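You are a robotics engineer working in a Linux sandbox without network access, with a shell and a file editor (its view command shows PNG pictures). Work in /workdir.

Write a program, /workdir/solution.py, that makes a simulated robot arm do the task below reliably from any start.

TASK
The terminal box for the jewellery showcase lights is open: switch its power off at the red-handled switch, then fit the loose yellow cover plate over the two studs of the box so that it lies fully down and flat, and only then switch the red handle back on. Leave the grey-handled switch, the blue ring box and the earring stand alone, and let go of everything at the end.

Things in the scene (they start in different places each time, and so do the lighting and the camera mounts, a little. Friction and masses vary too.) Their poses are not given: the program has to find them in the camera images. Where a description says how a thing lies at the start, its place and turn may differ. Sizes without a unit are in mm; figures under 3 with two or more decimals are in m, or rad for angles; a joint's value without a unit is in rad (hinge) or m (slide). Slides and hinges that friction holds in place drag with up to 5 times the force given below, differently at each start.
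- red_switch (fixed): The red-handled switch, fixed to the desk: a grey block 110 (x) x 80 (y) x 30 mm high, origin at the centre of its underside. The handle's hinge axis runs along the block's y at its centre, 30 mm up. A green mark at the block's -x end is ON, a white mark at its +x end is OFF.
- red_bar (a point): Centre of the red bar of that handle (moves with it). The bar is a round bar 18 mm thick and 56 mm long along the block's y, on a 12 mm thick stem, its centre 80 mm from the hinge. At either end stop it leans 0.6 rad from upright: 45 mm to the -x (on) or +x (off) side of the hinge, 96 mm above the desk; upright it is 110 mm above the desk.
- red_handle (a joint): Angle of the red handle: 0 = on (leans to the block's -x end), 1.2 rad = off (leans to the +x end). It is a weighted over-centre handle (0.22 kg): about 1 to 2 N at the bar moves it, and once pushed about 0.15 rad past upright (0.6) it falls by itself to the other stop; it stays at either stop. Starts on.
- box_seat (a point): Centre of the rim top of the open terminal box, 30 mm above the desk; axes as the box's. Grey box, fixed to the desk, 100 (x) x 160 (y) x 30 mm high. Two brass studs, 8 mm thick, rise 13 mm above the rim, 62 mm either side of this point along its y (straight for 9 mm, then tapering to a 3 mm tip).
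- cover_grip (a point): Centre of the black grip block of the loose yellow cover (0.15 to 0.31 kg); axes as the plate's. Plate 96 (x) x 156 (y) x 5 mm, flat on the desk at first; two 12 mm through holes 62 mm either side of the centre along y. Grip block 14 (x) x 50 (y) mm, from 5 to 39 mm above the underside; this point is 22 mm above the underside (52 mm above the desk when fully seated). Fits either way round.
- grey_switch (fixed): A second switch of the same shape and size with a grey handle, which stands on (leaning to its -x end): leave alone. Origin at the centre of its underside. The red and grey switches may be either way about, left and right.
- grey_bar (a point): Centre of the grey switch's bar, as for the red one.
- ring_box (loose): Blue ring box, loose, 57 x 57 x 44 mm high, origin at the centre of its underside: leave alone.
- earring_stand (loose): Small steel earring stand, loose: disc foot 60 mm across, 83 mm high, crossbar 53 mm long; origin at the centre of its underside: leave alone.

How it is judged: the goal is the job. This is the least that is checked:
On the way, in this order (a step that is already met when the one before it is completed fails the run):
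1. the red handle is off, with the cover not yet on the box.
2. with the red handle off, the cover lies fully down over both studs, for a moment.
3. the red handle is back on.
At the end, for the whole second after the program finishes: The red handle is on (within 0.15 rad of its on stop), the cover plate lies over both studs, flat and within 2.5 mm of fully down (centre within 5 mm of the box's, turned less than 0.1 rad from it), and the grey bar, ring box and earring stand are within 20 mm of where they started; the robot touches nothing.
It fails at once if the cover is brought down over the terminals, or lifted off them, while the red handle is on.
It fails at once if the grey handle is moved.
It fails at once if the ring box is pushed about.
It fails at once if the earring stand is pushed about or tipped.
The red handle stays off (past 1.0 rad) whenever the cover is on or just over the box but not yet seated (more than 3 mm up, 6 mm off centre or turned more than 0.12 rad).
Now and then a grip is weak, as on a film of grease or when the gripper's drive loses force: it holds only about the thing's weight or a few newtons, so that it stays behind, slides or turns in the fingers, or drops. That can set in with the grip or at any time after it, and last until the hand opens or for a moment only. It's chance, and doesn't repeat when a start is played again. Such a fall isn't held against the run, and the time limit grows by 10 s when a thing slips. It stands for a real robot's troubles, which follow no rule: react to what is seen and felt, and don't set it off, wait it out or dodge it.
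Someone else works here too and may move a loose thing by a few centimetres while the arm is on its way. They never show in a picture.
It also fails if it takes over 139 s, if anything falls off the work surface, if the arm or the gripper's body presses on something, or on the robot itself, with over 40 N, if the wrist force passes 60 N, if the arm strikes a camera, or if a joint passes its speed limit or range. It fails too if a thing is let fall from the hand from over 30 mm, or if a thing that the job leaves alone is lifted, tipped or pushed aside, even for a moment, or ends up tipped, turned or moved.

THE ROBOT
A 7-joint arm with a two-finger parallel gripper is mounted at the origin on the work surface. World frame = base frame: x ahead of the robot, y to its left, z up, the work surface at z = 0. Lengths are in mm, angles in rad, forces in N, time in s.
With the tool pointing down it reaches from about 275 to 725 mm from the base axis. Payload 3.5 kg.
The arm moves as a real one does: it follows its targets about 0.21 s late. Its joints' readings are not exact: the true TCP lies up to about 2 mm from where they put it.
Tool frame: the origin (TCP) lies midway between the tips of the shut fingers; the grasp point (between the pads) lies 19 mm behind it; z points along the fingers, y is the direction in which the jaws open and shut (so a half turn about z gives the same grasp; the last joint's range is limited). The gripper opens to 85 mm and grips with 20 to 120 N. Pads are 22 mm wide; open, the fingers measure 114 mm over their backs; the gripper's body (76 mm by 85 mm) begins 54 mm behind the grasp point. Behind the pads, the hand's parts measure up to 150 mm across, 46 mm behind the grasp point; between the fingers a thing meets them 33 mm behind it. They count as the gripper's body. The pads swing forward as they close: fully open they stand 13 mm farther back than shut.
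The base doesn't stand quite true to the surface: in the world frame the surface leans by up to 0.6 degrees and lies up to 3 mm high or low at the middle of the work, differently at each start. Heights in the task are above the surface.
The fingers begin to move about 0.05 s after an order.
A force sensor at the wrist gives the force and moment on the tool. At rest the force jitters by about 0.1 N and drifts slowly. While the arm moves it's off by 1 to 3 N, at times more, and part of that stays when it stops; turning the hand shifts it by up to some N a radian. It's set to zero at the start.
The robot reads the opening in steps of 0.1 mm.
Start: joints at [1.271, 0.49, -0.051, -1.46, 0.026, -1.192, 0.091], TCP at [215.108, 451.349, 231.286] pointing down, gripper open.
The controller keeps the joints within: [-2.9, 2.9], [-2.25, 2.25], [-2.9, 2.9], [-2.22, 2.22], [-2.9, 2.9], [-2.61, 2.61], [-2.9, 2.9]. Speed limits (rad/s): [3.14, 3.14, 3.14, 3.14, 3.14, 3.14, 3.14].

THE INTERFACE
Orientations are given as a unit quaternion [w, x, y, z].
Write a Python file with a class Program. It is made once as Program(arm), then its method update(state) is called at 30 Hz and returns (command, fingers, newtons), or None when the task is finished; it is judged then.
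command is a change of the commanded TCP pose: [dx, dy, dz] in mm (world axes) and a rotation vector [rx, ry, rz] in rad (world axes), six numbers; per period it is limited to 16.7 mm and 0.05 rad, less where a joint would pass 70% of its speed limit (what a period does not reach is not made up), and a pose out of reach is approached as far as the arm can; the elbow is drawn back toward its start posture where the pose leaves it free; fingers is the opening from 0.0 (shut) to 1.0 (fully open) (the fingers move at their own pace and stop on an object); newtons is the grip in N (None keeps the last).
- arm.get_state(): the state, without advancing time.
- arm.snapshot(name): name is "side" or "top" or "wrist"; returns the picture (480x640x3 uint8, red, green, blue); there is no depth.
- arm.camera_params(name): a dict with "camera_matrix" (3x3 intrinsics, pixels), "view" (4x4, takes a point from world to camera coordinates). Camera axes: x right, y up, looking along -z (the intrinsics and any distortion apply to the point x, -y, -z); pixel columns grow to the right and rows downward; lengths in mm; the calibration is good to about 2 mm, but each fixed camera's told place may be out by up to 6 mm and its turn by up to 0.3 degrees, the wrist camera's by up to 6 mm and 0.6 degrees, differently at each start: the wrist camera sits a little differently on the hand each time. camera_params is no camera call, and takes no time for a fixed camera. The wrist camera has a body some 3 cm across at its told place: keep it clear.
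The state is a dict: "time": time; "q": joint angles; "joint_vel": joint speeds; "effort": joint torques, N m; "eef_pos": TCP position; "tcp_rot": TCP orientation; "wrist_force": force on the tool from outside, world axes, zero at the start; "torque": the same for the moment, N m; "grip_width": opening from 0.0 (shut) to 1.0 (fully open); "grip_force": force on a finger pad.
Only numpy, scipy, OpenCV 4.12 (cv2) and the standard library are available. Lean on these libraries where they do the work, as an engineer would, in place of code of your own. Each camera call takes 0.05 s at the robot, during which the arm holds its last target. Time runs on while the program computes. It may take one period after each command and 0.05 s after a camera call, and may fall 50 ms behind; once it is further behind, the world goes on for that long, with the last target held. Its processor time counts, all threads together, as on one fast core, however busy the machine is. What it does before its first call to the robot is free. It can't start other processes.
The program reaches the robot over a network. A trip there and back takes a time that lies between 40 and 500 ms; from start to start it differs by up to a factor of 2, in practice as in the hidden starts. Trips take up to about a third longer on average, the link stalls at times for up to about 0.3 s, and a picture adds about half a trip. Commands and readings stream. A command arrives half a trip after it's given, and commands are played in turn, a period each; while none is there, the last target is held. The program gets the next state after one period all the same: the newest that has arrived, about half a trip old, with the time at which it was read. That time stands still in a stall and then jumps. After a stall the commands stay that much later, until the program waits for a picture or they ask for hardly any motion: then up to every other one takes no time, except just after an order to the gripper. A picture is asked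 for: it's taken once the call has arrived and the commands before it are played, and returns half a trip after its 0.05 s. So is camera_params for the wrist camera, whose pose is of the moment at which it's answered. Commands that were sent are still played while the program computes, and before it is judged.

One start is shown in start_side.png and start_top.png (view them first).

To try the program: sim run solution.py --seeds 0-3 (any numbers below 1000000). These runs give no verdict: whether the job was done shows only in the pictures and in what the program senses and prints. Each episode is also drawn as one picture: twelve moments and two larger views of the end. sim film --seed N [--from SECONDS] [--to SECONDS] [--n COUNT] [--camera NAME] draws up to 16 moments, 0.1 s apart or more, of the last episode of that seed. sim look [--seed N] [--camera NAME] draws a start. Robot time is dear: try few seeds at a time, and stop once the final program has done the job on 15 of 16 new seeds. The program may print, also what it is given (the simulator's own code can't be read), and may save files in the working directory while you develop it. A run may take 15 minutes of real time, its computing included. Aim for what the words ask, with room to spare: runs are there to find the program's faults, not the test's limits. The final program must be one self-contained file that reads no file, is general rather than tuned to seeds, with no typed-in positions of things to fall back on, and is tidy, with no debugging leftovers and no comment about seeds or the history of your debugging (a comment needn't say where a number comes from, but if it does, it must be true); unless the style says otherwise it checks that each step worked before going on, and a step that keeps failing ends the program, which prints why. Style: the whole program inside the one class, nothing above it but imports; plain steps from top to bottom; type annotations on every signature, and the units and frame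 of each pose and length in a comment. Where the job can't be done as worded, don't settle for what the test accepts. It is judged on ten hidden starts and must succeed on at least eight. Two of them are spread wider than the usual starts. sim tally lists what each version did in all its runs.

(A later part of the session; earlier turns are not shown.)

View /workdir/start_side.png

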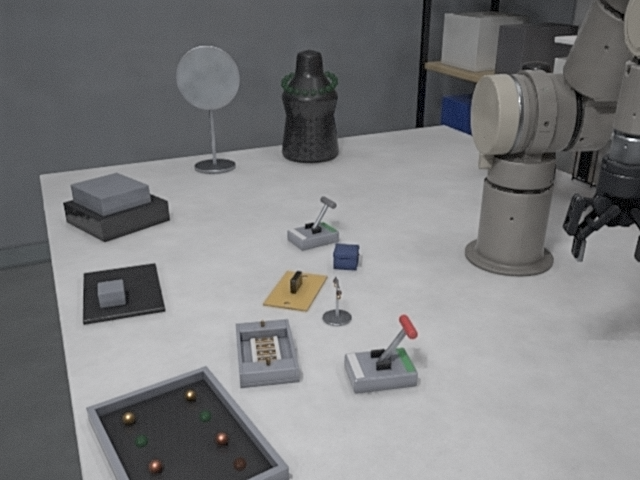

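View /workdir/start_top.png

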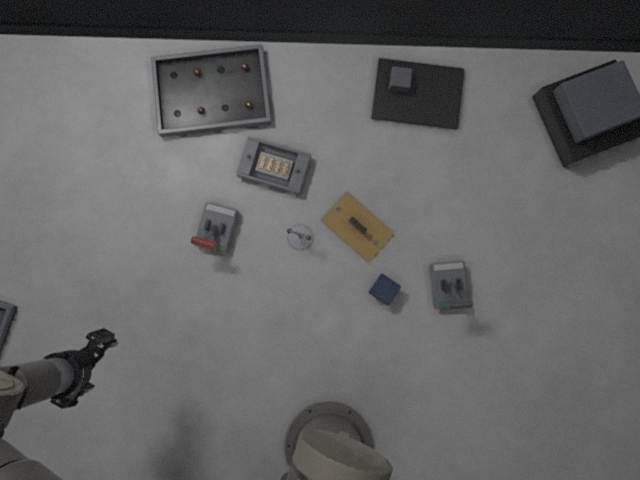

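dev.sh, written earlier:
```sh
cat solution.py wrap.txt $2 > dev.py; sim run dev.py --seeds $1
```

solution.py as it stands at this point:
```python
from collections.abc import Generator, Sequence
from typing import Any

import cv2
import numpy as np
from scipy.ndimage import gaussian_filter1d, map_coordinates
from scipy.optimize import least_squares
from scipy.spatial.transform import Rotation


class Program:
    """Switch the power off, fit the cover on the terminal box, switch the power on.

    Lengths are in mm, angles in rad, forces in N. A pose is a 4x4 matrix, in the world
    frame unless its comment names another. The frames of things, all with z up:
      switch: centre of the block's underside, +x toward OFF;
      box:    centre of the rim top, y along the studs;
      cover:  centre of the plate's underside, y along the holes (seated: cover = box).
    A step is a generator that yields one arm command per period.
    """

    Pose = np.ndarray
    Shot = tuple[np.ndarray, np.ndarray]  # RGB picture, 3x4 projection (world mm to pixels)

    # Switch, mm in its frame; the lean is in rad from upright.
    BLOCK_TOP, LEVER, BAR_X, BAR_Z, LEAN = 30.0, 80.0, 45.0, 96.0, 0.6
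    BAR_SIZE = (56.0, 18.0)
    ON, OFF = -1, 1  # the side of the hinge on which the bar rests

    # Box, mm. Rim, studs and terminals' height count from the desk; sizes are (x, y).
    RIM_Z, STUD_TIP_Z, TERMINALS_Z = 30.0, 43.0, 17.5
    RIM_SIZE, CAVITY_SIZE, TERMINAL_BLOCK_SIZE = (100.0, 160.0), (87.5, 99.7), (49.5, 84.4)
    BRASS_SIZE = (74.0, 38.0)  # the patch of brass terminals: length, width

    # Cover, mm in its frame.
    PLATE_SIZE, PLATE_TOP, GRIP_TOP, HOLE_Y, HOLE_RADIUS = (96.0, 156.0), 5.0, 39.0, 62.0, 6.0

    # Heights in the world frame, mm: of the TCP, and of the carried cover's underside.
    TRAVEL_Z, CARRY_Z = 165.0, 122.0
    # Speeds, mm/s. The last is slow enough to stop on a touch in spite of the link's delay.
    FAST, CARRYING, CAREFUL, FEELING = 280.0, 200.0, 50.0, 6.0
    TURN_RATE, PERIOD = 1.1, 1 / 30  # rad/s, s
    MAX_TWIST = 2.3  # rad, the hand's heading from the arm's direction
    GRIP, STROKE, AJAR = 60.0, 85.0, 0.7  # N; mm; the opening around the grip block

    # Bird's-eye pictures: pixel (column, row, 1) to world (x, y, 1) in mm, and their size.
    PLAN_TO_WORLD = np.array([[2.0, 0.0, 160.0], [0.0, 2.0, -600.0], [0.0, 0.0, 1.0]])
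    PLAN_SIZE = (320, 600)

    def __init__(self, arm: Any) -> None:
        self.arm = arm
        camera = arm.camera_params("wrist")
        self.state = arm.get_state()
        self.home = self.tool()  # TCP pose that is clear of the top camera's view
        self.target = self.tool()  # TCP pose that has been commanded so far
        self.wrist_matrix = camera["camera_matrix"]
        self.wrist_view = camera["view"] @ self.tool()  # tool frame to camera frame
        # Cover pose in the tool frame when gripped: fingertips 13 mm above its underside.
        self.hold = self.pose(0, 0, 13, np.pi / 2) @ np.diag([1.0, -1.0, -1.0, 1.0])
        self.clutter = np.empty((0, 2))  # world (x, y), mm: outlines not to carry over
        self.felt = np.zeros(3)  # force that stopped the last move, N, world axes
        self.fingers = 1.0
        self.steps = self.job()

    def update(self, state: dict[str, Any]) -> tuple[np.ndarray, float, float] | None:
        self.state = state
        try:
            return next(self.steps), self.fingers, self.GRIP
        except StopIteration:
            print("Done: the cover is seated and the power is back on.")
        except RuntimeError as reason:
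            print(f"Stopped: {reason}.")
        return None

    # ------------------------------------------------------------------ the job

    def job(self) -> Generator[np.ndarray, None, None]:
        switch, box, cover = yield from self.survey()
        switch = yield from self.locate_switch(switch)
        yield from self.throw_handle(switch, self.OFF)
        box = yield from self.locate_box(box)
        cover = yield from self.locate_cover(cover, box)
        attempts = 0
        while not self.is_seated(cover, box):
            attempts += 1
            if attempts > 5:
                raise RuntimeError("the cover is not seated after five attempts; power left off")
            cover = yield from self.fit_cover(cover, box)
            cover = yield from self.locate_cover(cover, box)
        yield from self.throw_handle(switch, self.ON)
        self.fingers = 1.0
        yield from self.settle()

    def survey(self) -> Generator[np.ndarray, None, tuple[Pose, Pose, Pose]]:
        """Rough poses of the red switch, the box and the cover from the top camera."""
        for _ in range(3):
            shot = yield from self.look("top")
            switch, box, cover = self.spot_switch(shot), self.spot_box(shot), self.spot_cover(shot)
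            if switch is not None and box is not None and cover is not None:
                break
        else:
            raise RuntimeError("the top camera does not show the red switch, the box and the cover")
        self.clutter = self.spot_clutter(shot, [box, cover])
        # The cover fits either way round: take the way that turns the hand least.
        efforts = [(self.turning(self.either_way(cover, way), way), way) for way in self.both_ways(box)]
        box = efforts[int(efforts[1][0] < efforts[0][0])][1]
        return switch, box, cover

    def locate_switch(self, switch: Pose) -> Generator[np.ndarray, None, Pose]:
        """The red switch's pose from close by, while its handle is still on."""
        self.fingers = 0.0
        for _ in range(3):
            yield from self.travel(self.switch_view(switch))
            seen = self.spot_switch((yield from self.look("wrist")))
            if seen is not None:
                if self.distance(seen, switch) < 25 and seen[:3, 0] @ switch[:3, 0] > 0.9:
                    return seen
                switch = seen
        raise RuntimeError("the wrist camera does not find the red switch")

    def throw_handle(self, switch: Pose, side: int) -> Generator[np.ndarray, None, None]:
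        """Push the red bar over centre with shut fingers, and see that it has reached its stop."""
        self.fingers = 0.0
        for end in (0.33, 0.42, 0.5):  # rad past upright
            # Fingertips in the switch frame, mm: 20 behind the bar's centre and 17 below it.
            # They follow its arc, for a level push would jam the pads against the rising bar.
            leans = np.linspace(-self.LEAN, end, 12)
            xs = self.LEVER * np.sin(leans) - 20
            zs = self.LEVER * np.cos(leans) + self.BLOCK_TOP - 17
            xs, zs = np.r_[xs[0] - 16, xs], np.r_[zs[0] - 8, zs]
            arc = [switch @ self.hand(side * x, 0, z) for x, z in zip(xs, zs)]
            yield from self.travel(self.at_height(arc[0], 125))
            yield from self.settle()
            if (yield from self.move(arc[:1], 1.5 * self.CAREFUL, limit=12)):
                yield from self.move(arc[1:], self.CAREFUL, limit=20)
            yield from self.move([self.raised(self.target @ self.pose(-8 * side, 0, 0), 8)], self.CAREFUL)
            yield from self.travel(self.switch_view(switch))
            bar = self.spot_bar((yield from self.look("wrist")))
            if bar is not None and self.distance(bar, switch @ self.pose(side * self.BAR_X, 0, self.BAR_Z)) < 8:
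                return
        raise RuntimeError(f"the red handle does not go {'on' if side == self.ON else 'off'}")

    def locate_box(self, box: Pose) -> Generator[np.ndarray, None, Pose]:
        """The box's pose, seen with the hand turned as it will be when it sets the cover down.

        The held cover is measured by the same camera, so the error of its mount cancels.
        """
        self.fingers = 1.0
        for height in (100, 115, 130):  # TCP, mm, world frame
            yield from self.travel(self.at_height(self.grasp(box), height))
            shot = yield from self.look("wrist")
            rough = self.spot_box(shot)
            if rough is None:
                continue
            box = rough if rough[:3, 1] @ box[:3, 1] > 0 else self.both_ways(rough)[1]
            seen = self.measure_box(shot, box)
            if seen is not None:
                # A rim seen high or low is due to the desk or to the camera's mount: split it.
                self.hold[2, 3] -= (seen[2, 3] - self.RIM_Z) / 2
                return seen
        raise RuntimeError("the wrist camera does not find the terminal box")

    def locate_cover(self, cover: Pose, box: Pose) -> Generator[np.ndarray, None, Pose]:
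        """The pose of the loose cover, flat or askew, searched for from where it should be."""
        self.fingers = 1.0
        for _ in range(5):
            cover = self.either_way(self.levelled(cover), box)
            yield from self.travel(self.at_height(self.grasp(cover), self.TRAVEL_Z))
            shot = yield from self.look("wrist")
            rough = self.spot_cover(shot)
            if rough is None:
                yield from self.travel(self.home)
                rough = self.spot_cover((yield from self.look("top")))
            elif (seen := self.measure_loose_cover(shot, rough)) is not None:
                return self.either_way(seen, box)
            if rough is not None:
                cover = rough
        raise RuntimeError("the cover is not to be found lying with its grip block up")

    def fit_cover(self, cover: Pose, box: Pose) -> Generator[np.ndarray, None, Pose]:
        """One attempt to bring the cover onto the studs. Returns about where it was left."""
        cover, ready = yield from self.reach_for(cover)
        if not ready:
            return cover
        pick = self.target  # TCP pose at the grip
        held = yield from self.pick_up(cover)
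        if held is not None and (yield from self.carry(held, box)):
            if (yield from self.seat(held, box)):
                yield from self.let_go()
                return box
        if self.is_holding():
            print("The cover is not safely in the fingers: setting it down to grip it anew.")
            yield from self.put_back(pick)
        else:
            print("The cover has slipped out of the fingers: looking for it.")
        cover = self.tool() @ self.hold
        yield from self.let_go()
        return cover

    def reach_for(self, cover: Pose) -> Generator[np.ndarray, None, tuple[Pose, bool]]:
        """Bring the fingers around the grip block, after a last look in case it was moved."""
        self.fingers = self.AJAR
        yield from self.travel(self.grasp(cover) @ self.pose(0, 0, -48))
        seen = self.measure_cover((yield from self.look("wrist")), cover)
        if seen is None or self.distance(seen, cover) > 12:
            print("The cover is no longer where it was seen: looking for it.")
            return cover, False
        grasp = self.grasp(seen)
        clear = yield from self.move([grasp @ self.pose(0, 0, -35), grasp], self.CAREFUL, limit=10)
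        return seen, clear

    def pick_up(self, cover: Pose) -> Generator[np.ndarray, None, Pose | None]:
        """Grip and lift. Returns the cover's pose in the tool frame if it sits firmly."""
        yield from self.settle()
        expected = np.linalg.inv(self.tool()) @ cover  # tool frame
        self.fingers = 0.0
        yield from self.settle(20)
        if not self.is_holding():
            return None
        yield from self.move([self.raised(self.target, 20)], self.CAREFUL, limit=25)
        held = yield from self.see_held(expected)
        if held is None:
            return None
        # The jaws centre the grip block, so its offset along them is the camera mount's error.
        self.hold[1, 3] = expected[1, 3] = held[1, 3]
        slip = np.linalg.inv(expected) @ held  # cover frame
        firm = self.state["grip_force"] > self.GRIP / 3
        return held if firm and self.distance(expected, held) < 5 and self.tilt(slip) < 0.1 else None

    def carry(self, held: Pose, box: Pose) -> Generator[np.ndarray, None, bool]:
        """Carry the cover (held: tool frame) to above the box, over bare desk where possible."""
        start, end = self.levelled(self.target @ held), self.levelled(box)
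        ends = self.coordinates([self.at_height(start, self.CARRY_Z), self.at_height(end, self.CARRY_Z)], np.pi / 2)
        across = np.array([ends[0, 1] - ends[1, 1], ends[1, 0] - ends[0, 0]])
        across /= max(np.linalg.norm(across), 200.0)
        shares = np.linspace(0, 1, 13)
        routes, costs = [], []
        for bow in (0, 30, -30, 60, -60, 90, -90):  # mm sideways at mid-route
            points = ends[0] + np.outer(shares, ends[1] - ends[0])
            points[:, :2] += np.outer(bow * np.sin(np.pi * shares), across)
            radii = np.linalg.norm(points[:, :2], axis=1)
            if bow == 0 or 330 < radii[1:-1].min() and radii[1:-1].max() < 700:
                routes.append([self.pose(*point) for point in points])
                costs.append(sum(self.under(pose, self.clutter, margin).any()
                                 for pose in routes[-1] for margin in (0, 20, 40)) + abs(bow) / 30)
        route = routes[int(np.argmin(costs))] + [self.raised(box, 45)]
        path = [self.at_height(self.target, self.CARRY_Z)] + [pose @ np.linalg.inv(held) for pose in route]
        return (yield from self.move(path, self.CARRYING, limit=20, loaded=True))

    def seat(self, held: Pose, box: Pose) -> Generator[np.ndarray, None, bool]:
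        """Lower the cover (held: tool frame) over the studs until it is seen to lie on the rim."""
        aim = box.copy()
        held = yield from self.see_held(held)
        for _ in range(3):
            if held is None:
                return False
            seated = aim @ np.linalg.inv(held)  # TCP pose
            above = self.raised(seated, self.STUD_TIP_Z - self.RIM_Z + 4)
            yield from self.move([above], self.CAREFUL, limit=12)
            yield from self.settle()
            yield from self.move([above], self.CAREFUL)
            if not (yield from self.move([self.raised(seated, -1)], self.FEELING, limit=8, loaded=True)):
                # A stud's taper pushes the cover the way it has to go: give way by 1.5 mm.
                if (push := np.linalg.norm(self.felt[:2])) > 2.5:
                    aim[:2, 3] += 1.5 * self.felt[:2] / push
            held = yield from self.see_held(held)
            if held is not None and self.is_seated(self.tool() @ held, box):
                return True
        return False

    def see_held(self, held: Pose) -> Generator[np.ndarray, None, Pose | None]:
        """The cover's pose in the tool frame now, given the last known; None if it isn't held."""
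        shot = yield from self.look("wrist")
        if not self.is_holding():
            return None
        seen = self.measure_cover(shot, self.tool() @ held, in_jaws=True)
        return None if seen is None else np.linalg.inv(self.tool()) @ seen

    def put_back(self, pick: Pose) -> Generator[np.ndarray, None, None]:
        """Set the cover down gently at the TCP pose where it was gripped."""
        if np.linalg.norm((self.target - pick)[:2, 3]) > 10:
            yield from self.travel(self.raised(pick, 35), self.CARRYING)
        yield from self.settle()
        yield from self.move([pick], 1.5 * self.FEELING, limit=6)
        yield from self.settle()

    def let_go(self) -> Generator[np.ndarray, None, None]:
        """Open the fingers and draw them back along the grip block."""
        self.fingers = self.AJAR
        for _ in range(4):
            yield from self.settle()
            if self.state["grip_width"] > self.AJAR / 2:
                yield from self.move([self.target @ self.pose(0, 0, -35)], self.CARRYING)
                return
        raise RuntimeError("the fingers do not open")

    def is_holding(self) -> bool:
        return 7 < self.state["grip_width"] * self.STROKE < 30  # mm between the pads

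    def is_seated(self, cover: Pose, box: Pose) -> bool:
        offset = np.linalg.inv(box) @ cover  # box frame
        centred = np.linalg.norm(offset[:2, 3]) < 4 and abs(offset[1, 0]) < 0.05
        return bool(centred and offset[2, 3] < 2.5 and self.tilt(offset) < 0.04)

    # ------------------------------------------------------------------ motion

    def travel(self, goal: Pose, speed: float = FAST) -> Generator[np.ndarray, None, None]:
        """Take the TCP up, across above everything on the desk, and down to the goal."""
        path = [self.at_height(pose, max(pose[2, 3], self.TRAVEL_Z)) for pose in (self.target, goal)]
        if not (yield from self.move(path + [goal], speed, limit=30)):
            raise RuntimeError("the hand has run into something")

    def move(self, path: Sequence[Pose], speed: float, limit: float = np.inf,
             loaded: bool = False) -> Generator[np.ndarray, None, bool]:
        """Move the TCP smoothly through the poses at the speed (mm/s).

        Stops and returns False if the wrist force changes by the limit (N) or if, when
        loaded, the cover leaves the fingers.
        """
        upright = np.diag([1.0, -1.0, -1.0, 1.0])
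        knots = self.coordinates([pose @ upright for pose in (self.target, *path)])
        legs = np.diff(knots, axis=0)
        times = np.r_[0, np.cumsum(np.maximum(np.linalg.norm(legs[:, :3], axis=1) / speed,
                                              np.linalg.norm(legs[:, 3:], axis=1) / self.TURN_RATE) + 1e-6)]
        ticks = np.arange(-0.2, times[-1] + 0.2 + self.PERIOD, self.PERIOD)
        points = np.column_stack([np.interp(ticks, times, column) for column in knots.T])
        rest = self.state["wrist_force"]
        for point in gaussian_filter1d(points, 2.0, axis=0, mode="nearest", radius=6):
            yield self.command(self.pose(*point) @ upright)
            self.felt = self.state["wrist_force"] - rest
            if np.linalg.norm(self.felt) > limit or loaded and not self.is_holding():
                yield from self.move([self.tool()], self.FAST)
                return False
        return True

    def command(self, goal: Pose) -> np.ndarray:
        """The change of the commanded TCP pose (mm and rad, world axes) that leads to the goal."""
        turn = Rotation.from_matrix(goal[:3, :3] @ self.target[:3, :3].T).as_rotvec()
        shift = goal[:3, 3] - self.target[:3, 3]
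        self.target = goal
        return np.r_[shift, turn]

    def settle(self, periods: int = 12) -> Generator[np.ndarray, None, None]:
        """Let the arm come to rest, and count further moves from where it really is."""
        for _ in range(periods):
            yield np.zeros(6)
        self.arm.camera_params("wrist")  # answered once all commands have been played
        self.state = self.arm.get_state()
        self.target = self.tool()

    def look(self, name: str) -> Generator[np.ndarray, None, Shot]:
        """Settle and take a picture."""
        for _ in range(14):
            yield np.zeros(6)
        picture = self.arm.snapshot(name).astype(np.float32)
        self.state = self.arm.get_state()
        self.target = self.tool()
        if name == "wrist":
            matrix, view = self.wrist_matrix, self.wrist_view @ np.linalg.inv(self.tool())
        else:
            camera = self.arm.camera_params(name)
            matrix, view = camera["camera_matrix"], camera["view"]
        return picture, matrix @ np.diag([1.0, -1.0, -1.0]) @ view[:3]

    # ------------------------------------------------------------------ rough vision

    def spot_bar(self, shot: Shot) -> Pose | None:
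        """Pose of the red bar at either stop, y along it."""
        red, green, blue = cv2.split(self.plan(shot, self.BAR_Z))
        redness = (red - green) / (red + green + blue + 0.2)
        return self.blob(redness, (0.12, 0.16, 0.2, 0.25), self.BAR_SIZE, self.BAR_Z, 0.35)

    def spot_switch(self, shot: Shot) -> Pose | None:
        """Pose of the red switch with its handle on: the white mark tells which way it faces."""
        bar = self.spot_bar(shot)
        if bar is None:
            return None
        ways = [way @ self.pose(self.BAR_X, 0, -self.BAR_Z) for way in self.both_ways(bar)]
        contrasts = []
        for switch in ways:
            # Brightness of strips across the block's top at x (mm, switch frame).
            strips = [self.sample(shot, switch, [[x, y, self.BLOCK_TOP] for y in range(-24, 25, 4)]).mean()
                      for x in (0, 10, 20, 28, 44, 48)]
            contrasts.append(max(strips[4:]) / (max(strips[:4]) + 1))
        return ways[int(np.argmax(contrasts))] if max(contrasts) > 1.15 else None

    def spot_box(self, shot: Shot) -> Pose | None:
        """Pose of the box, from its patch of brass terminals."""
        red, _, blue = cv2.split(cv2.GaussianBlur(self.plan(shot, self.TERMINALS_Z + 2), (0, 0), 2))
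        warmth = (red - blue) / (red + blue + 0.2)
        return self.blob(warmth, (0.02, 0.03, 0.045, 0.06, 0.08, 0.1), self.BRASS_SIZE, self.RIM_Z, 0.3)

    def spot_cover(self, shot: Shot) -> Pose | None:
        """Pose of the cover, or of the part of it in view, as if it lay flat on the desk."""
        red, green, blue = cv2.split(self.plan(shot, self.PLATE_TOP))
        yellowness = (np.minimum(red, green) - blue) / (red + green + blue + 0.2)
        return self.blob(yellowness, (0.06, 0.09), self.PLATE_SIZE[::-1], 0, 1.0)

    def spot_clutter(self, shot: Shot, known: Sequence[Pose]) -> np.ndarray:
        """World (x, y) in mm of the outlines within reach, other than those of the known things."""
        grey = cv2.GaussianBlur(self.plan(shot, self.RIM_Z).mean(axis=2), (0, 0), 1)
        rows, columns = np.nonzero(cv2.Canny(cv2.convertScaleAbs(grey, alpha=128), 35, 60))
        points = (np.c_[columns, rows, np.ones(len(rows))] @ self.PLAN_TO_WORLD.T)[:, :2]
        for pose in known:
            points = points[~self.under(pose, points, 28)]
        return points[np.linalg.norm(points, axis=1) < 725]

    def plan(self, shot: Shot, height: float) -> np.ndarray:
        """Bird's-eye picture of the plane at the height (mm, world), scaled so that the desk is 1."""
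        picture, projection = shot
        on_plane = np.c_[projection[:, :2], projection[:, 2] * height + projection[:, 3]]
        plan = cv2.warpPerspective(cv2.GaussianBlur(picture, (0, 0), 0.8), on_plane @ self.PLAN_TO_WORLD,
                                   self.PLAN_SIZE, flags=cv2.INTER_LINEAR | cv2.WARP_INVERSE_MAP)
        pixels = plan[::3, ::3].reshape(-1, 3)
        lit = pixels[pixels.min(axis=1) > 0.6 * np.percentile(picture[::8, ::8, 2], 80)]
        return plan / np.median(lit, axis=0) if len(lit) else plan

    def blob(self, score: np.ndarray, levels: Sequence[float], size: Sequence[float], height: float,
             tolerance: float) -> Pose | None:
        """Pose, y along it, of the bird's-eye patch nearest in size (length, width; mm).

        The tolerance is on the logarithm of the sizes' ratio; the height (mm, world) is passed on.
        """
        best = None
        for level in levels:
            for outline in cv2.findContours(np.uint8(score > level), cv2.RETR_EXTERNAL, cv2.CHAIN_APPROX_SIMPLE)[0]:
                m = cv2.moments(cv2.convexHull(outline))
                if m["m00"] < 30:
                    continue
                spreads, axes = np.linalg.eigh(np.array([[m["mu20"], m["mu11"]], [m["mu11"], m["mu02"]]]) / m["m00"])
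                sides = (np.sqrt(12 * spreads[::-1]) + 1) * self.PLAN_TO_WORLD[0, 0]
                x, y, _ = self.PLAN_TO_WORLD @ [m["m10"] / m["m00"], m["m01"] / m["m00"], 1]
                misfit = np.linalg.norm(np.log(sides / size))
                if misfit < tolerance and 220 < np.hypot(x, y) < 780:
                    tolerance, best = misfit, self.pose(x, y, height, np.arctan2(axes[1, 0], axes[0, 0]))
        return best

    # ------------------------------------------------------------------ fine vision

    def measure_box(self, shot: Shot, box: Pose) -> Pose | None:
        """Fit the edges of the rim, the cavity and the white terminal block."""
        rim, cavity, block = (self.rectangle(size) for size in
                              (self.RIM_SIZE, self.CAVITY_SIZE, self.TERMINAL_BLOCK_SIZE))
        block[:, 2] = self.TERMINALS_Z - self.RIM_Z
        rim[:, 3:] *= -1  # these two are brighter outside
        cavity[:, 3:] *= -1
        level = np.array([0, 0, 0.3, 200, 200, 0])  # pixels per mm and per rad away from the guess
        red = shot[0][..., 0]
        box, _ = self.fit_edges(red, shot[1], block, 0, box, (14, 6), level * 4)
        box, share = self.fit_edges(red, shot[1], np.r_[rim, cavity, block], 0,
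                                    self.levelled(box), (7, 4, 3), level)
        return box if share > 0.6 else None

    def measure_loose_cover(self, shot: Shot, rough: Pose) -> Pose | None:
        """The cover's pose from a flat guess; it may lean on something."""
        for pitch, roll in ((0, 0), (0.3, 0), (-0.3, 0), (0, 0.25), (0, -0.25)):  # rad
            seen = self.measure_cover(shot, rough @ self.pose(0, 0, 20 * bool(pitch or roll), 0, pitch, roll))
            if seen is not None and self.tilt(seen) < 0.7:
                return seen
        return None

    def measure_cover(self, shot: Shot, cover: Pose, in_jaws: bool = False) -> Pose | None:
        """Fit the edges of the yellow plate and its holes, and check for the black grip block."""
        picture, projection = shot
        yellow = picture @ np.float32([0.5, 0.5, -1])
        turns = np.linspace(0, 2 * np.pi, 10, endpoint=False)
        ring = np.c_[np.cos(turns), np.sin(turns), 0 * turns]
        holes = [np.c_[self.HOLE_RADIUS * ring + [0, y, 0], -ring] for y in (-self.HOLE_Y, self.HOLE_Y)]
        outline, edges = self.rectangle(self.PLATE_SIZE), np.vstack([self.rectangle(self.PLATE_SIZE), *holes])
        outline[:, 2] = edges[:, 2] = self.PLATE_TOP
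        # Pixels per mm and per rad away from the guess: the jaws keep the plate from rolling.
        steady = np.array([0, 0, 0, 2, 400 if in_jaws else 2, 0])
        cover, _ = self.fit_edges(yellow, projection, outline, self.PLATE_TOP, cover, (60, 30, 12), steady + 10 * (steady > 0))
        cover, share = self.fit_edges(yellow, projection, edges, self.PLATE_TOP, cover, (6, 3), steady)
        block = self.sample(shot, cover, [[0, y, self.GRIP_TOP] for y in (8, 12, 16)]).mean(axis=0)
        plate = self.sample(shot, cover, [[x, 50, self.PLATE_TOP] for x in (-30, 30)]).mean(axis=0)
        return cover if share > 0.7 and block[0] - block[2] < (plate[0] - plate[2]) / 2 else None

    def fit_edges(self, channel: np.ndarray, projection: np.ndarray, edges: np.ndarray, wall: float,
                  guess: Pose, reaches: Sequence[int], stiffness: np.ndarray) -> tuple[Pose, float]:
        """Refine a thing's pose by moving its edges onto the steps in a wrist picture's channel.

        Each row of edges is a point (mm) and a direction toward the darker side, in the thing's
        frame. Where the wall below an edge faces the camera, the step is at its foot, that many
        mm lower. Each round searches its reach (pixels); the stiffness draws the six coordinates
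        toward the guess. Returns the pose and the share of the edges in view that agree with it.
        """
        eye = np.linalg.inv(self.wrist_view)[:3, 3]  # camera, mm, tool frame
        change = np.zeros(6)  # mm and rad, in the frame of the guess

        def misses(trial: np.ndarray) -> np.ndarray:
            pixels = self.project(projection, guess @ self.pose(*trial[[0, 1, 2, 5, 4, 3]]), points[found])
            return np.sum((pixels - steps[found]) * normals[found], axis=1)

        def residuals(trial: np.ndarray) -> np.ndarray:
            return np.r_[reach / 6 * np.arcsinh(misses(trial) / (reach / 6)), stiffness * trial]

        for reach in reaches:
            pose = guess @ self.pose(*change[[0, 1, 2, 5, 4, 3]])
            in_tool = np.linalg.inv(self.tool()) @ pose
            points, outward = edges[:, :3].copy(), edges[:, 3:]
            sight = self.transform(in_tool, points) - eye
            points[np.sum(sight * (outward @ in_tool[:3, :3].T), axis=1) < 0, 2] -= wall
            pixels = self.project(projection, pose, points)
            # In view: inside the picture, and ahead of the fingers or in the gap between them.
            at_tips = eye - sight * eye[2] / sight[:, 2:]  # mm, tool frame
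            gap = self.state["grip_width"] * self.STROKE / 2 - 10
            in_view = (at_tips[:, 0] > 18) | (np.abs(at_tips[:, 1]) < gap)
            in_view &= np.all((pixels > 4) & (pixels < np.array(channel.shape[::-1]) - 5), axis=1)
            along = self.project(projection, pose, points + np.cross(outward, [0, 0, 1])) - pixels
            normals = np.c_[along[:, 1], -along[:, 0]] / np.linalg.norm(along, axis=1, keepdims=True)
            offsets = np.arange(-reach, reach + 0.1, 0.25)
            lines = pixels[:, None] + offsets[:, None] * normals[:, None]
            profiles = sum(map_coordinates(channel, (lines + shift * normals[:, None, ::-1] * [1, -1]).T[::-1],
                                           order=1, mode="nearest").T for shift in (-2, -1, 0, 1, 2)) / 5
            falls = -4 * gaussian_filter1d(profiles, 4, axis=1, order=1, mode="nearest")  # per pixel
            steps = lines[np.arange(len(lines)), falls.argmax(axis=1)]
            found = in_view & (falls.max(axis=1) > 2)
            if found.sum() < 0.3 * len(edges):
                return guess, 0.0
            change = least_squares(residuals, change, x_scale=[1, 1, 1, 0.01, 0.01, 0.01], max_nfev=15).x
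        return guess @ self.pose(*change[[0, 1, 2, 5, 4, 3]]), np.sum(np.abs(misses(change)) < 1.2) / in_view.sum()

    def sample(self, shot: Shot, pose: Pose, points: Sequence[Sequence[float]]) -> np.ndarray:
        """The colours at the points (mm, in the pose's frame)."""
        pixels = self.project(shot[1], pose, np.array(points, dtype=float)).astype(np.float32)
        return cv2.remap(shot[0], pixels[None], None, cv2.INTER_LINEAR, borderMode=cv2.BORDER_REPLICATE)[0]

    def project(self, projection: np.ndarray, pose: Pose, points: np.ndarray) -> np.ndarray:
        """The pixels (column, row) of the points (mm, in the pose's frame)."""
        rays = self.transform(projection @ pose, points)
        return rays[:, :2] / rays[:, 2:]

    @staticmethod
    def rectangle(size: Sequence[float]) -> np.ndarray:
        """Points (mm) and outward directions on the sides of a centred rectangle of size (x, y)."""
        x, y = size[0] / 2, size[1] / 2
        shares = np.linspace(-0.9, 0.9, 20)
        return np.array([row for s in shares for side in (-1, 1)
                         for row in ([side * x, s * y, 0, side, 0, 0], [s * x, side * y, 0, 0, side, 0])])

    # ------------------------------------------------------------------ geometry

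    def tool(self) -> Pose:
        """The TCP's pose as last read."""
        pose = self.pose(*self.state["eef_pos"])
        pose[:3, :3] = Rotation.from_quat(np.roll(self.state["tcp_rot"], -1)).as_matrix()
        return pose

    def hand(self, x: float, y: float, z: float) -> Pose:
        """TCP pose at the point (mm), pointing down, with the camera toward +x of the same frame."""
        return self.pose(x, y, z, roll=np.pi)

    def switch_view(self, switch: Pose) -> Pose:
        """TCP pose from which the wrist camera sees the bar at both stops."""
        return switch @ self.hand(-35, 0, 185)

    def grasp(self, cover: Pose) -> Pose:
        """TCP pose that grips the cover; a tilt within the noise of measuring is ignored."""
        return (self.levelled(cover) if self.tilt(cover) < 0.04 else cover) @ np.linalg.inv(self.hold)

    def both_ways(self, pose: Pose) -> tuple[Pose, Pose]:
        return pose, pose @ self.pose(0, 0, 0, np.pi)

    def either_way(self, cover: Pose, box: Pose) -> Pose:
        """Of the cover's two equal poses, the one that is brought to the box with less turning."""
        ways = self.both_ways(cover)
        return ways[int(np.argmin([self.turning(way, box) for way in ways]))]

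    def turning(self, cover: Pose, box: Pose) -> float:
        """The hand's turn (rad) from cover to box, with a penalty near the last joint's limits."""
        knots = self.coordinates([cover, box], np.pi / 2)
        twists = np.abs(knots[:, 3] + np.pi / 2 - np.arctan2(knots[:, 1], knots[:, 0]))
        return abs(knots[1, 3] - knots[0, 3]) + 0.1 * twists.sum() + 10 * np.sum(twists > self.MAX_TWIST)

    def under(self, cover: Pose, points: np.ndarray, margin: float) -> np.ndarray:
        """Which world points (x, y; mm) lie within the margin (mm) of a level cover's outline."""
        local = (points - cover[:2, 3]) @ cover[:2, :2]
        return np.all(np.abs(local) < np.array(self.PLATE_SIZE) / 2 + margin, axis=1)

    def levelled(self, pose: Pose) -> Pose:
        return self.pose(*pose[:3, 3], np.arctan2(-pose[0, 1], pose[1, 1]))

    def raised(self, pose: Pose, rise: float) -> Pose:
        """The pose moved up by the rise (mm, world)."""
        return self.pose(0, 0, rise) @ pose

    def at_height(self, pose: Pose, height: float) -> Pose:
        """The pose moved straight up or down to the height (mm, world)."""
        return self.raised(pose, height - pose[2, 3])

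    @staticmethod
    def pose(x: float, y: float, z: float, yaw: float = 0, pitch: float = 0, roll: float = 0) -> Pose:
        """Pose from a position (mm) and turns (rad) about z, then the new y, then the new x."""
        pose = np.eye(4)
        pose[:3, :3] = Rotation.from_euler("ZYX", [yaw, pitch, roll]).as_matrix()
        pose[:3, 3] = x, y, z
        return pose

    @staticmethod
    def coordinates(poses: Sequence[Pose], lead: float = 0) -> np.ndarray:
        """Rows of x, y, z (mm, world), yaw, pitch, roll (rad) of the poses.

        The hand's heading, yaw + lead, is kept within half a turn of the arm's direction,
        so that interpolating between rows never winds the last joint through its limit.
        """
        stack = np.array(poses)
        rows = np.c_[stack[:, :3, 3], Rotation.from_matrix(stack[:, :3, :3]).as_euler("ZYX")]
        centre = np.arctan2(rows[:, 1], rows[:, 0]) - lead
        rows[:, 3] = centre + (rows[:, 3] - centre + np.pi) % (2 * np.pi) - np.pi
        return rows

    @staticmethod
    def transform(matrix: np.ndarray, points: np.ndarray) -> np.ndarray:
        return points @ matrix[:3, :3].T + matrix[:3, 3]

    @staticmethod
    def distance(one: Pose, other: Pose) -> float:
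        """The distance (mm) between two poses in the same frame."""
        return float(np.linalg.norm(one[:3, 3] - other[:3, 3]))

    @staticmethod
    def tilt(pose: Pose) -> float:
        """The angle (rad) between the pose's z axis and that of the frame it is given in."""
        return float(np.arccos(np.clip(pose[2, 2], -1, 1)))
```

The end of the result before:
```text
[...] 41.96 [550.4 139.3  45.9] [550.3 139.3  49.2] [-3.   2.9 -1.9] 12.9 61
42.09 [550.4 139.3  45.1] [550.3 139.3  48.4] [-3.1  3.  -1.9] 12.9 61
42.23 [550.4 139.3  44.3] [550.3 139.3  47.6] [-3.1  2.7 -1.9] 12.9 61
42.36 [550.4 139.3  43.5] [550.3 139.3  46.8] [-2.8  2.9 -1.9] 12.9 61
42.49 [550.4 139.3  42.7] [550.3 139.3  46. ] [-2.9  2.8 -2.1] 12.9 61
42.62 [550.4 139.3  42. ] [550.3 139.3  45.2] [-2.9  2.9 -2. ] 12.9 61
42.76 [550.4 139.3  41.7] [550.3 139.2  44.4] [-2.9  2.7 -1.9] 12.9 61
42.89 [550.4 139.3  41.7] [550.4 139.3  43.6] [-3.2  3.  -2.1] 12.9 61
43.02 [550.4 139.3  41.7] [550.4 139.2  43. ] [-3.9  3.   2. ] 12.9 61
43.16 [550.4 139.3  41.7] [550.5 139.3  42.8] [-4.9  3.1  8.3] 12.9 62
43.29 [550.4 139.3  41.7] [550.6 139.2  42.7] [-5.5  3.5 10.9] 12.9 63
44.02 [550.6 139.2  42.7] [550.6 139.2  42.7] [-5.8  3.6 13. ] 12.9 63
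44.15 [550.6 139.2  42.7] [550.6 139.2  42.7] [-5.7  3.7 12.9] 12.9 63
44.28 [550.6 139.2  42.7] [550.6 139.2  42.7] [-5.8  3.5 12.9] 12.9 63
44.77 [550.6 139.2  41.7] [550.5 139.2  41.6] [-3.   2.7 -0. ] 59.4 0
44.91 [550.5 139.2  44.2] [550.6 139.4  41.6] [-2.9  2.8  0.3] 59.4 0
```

```bash
cd /workdir; python3 - <<'E'
s=open('solution.py').read()
def R(a,b):
    global s
    assert s.count(a)==1,a
    s=s.replace(a,b)
R("280.0, 200.0, 50.0, 6.0","280.0, 200.0, 50.0, 4.0")
R("""    GRIP, STROKE, AJAR = 60.0, 85.0, 0.7  # N; mm; the opening around the grip block
""","""    GRIP = 22.0  # N: ample for the cover, yet it slides in the pads before the wrist is overloaded
    STROKE, AJAR = 85.0, 0.7  # the full opening, mm; the share of it used around the grip block
""")
R("fingertips 13 mm","fingertips 14 mm"); R("self.pose(0, 0, 13, np.pi / 2)","self.pose(0, 0, 14, np.pi / 2)")
R("self.raised(seated, -1)","self.raised(seated, -0.5)")
R("offset[2, 3] < 2.5","offset[2, 3] < 4")
R("[pick], 1.5 * self.FEELING","[pick], self.FEELING")
R("""        for _ in range(5):
            cover = self.either_way(self.levelled(cover), box)
            yield from self.travel(self.at_height(self.grasp(cover), self.TRAVEL_Z))""","""        for rise in (0, 0, 25, 50, 0):  # mm above the travelling height
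            cover = self.either_way(self.levelled(cover), box)
            yield from self.travel(self.at_height(self.grasp(cover), self.TRAVEL_Z + rise))""")
open('solution.py','w').write(s)
E
cat > askew.txt <<'E'
Dev=Program
class Program(Dev):
    n=0
    def seat(s,held,box):
        s.n+=1
        if s.n>2: return (yield from super().seat(held,box))
        off=[(52,20,16,0.3),(6,-65,16,-0.5)][s.n-1] if s.id%2 else [(20,12,16,0.25),(-60,0,16,0.0)][s.n-1]
        s.say('INJECT askew',off)
        yield from s.move([box@s.pose(*off)@np.linalg.inv(held)],50)
        yield from s.settle()
        s.fingers=0.5; yield from s.settle()
        yield from s.move([s.raised(s.target,50)],100); s.fingers=0
        yield from s.settle(20)
        return False
E
cat > miss.txt <<'E'
Dev=Program
class Program(Dev):
    n=0
    def seat(s,held,box):
        s.n+=1
        if s.n==1:
            yield from s.settle(); s.say('INJECT miss 8 mm')
            g=box@s.pose(8,0,0)@np.linalg.inv(held)
            yield from s.move([s.raised(g,17)],50); yield from s.settle(); n=len(s.trace)
            yield from s.move([g],s.FEELING,limit=8); yield from s.settle()
            s.say('peak',max(np.linalg.norm(t[0]['wrist_force']) for t in s.trace[n:]))
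            yield from s.move([s.raised(g,30)],50)
            s.say('INJECT 3.5 mm')
            return (yield from super().seat(held,box@s.pose(3.5,0,0)))
        return (yield from super().seat(held,box))
E
bash dev.sh 3-4 askew.txt; bash dev.sh 1 miss.txt
```

```text
seed 3: ran (97.67 s, 0.38 s of it while the program computed)
  peaks (forces smoothed over 0.04 s; joint_speed as a share of its limit): {'wrist_N': 13.46, 'joint_speed': 0.44}; upsets: ['cover was moved 25 mm at 12.0 s']
  printed:
    id 14136
    10.9 thrown 1 [466.8 386.8  31.8] bar [46.3  0.6] F 14.6
    14.5 box [ 540.3 -138.5   31.8 -182.1    0.4    0.1] 0.75
    17.1 cover [598.6 106.3   2.8 180.8   0.8   0. ] 0.97
    18.9 cover [598.2 105.7   1.8 180.7   0.9  -0.3] 0.96
    23.9 held [ -0.5   0.5  11.2  90.   -0.9 179.6] 1.0 grip 23 [-0.3 -0.8 -2.5]
    26.4 INJECT askew (20, 12, 16, 0.25)
    The cover has slipped out of the fingers: looking for it.
    33.8 cover [ 454.9 -154.6   18.9 -193.2   18.6   -3.8] 0.96
    36.1 cover [ 451.7 -154.2   18.2 -193.1   18.6   -3.2] 0.95
    41.0 held [  0.3   0.6  12.4  89.9  -0.  179.9] 1.0 grip 27 [-0.8 -1.  -2.5]
    42.9 INJECT askew (-60, 0, 16, 0.0)
    The cover has slipped out of the fingers: looking for it.
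    50.9 cover [ 643.  -143.8    3.2 -182.     0.9   -0.2] 0.99
    52.8 cover [ 642.1 -144.     1.9 -182.     0.8   -0.2] 0.95
    57.8 held [ -0.6   0.1  31.9  90.   -0.9 179.8] 0.96 grip 21 [-0.6 -1.  -1.7]
    The cover is not safely in the fingers: setting it down to grip it anew.
    61.6   STOPPED move 4.0 [0.3 0.3 0.2] [ 642.7 -143.9   25.1] w 13.0
    65.5 cover [ 642.1 -143.9    3.2 -182.     1.1   -0.2] 0.99
    67.3 cover [ 641.  -143.7    1.8 -182.     0.7   -0.2] 0.96
    72.2 held [ -0.    0.6  11.9  89.9  -0.7 179.6] 0.98 grip 24 [-0.7 -1.1 -2.3]
    74.9 held [ -0.    0.6  12.1  90.   -0.7 179.6] 1.0 grip 24 [-0.4 -1.  -2.2]
    82.9 held [ -0.2   0.3  12.1  90.   -0.7 179.3] 0.93 grip 27 [-2.6 -0.5  7.8]
    82.9 seated? True [-0.6  0.1 -0. ] [-0.3  0.  -0. ]
    86.0 cover [ 541.9 -138.6   33.  -182.3    1.1   -0.1] 0.9
    86.0 seated? True [-1.6  0.1  1.2] [-0.1  0.7 -0.2]
    95.4 thrown -1 [466.8 386.8  31.8] bar [-45.5   0.9] F 8.4
    Done: the cover is seated and the power is back on.
    maxF 14.6 at 7.4 max|q7| 1.86
seed 4: stopped at 63.02 s: the force at the wrist passed 60 N (63.02 s, 0.15 s of it while the program computed)
  peaks (forces smoothed over 0.04 s; joint_speed as a share of its limit): {'wrist_N': 60.49, 'joint_speed': 0.67}
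  printed:
    id 12690
    20.4 thrown 1 [ 519.9 -307.   -30.4] bar [39.6  0.8] F 16.1
    24.0 box [603.8 265.9  27.2 178.3  -0.   -0.1] 0.83
    26.8 cover [ 682.9  -17.1   -2.  -124.5   -0.2   -0.2] 0.97
    28.6 cover [ 682.4  -15.9   -2.6 -124.4   -0.2   -0.2] 0.93
    33.5 held [  0.4   0.8  14.5  89.7   0.2 179.7] 0.96 grip 25 [ 0.6  2.2 -2.3]
    36.2 INJECT askew (20, 12, 16, 0.25)
    The cover has slipped out of the fingers: looking for it.
    43.6 cover [577.1 255.7  33.9 193.4  14.4   3.6] 1.0
    43.6 seated? False [26.4 11.   6.8] [ 1.7 14.8 14.6]
    45.5 cover [577.5 254.9  34.5 193.6  14.5   4.1] 1.0
    50.4 held [  0.    0.8  14.6  89.9  -0.  179.6] 0.98 grip 26 [ 1.6  2.4 -2.1]
    51.8 INJECT askew (-60, 0, 16, 0.0)
    The cover has slipped out of the fingers: looking for it.
    59.7 cover [684.6 263.8  15.8 178.3 -21.7  -0.2] 1.0
    61.8 cover [683.4 263.7  15.1 178.4 -21.1  -0.2] 0.98
seed 3 drawn, picture: /workdir/pics/film_7_3.png
seed 4 drawn, picture: /workdir/pics/film_7_4.png
2 run
seed 1: ran (66.49 s, 0.1 s of it while the program computed)
  peaks (forces smoothed over 0.04 s; joint_speed as a share of its limit): {'wrist_N': 21.8, 'joint_speed': 0.29}
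  printed:
    id 12644
    19.2 thrown 1 [503.  322.6  37.8] bar [45.9  1.5] F 10.8
    23.0 box [553.7 138.1  31.3 174.6  -0.1   0.1] 0.92
    26.1 cover [ 629.3 -217.6    0.9 -155.4   -0.3   -0.1] 1.0
    28.0 cover [ 628.4 -216.2    0.  -155.4   -0.6   -0.2] 1.0
    33.1 held [  0.7  -3.3  12.2  89.8   0.5 179.8] 0.96 grip 24 [-3.5  1.8 -2.2]
    37.0 INJECT miss 8 mm
    41.1   STOPPED move 4.0 [-2.2  0.2 12.5] [544.  139.3  55.8] w 13.5
    41.8 peak 23.112137230289182
    42.6 INJECT 3.5 mm
    43.7 held [   0.9   -3.4   12.2   89.9    0.5 -179.9] 0.98 grip 24 [-2.9  2.8 -2.3]
    51.5 held [  0.9  -3.3  11.9  89.8   0.5 180. ] 0.91 grip 26 [1.2 2.6 9.4]
    51.5 seated? True [-1.2 -0.1  0.8] [-0.1  0.2  0. ]
    54.8 cover [552.3 138.5  32.2 174.6  -0.1   0.1] 0.88
    54.8 seated? True [ 1.4 -0.2  1. ] [ 0.1 -0.   0. ]
    64.3 thrown -1 [503.  322.6  37.8] bar [-45.4   0.3] F 7.4
    Done: the cover is seated and the power is back on.
    maxF 23.1 at 41.3 max|q7| 2.03
seed 1 drawn, picture: /workdir/pics/film_8_1.png
1 run
```

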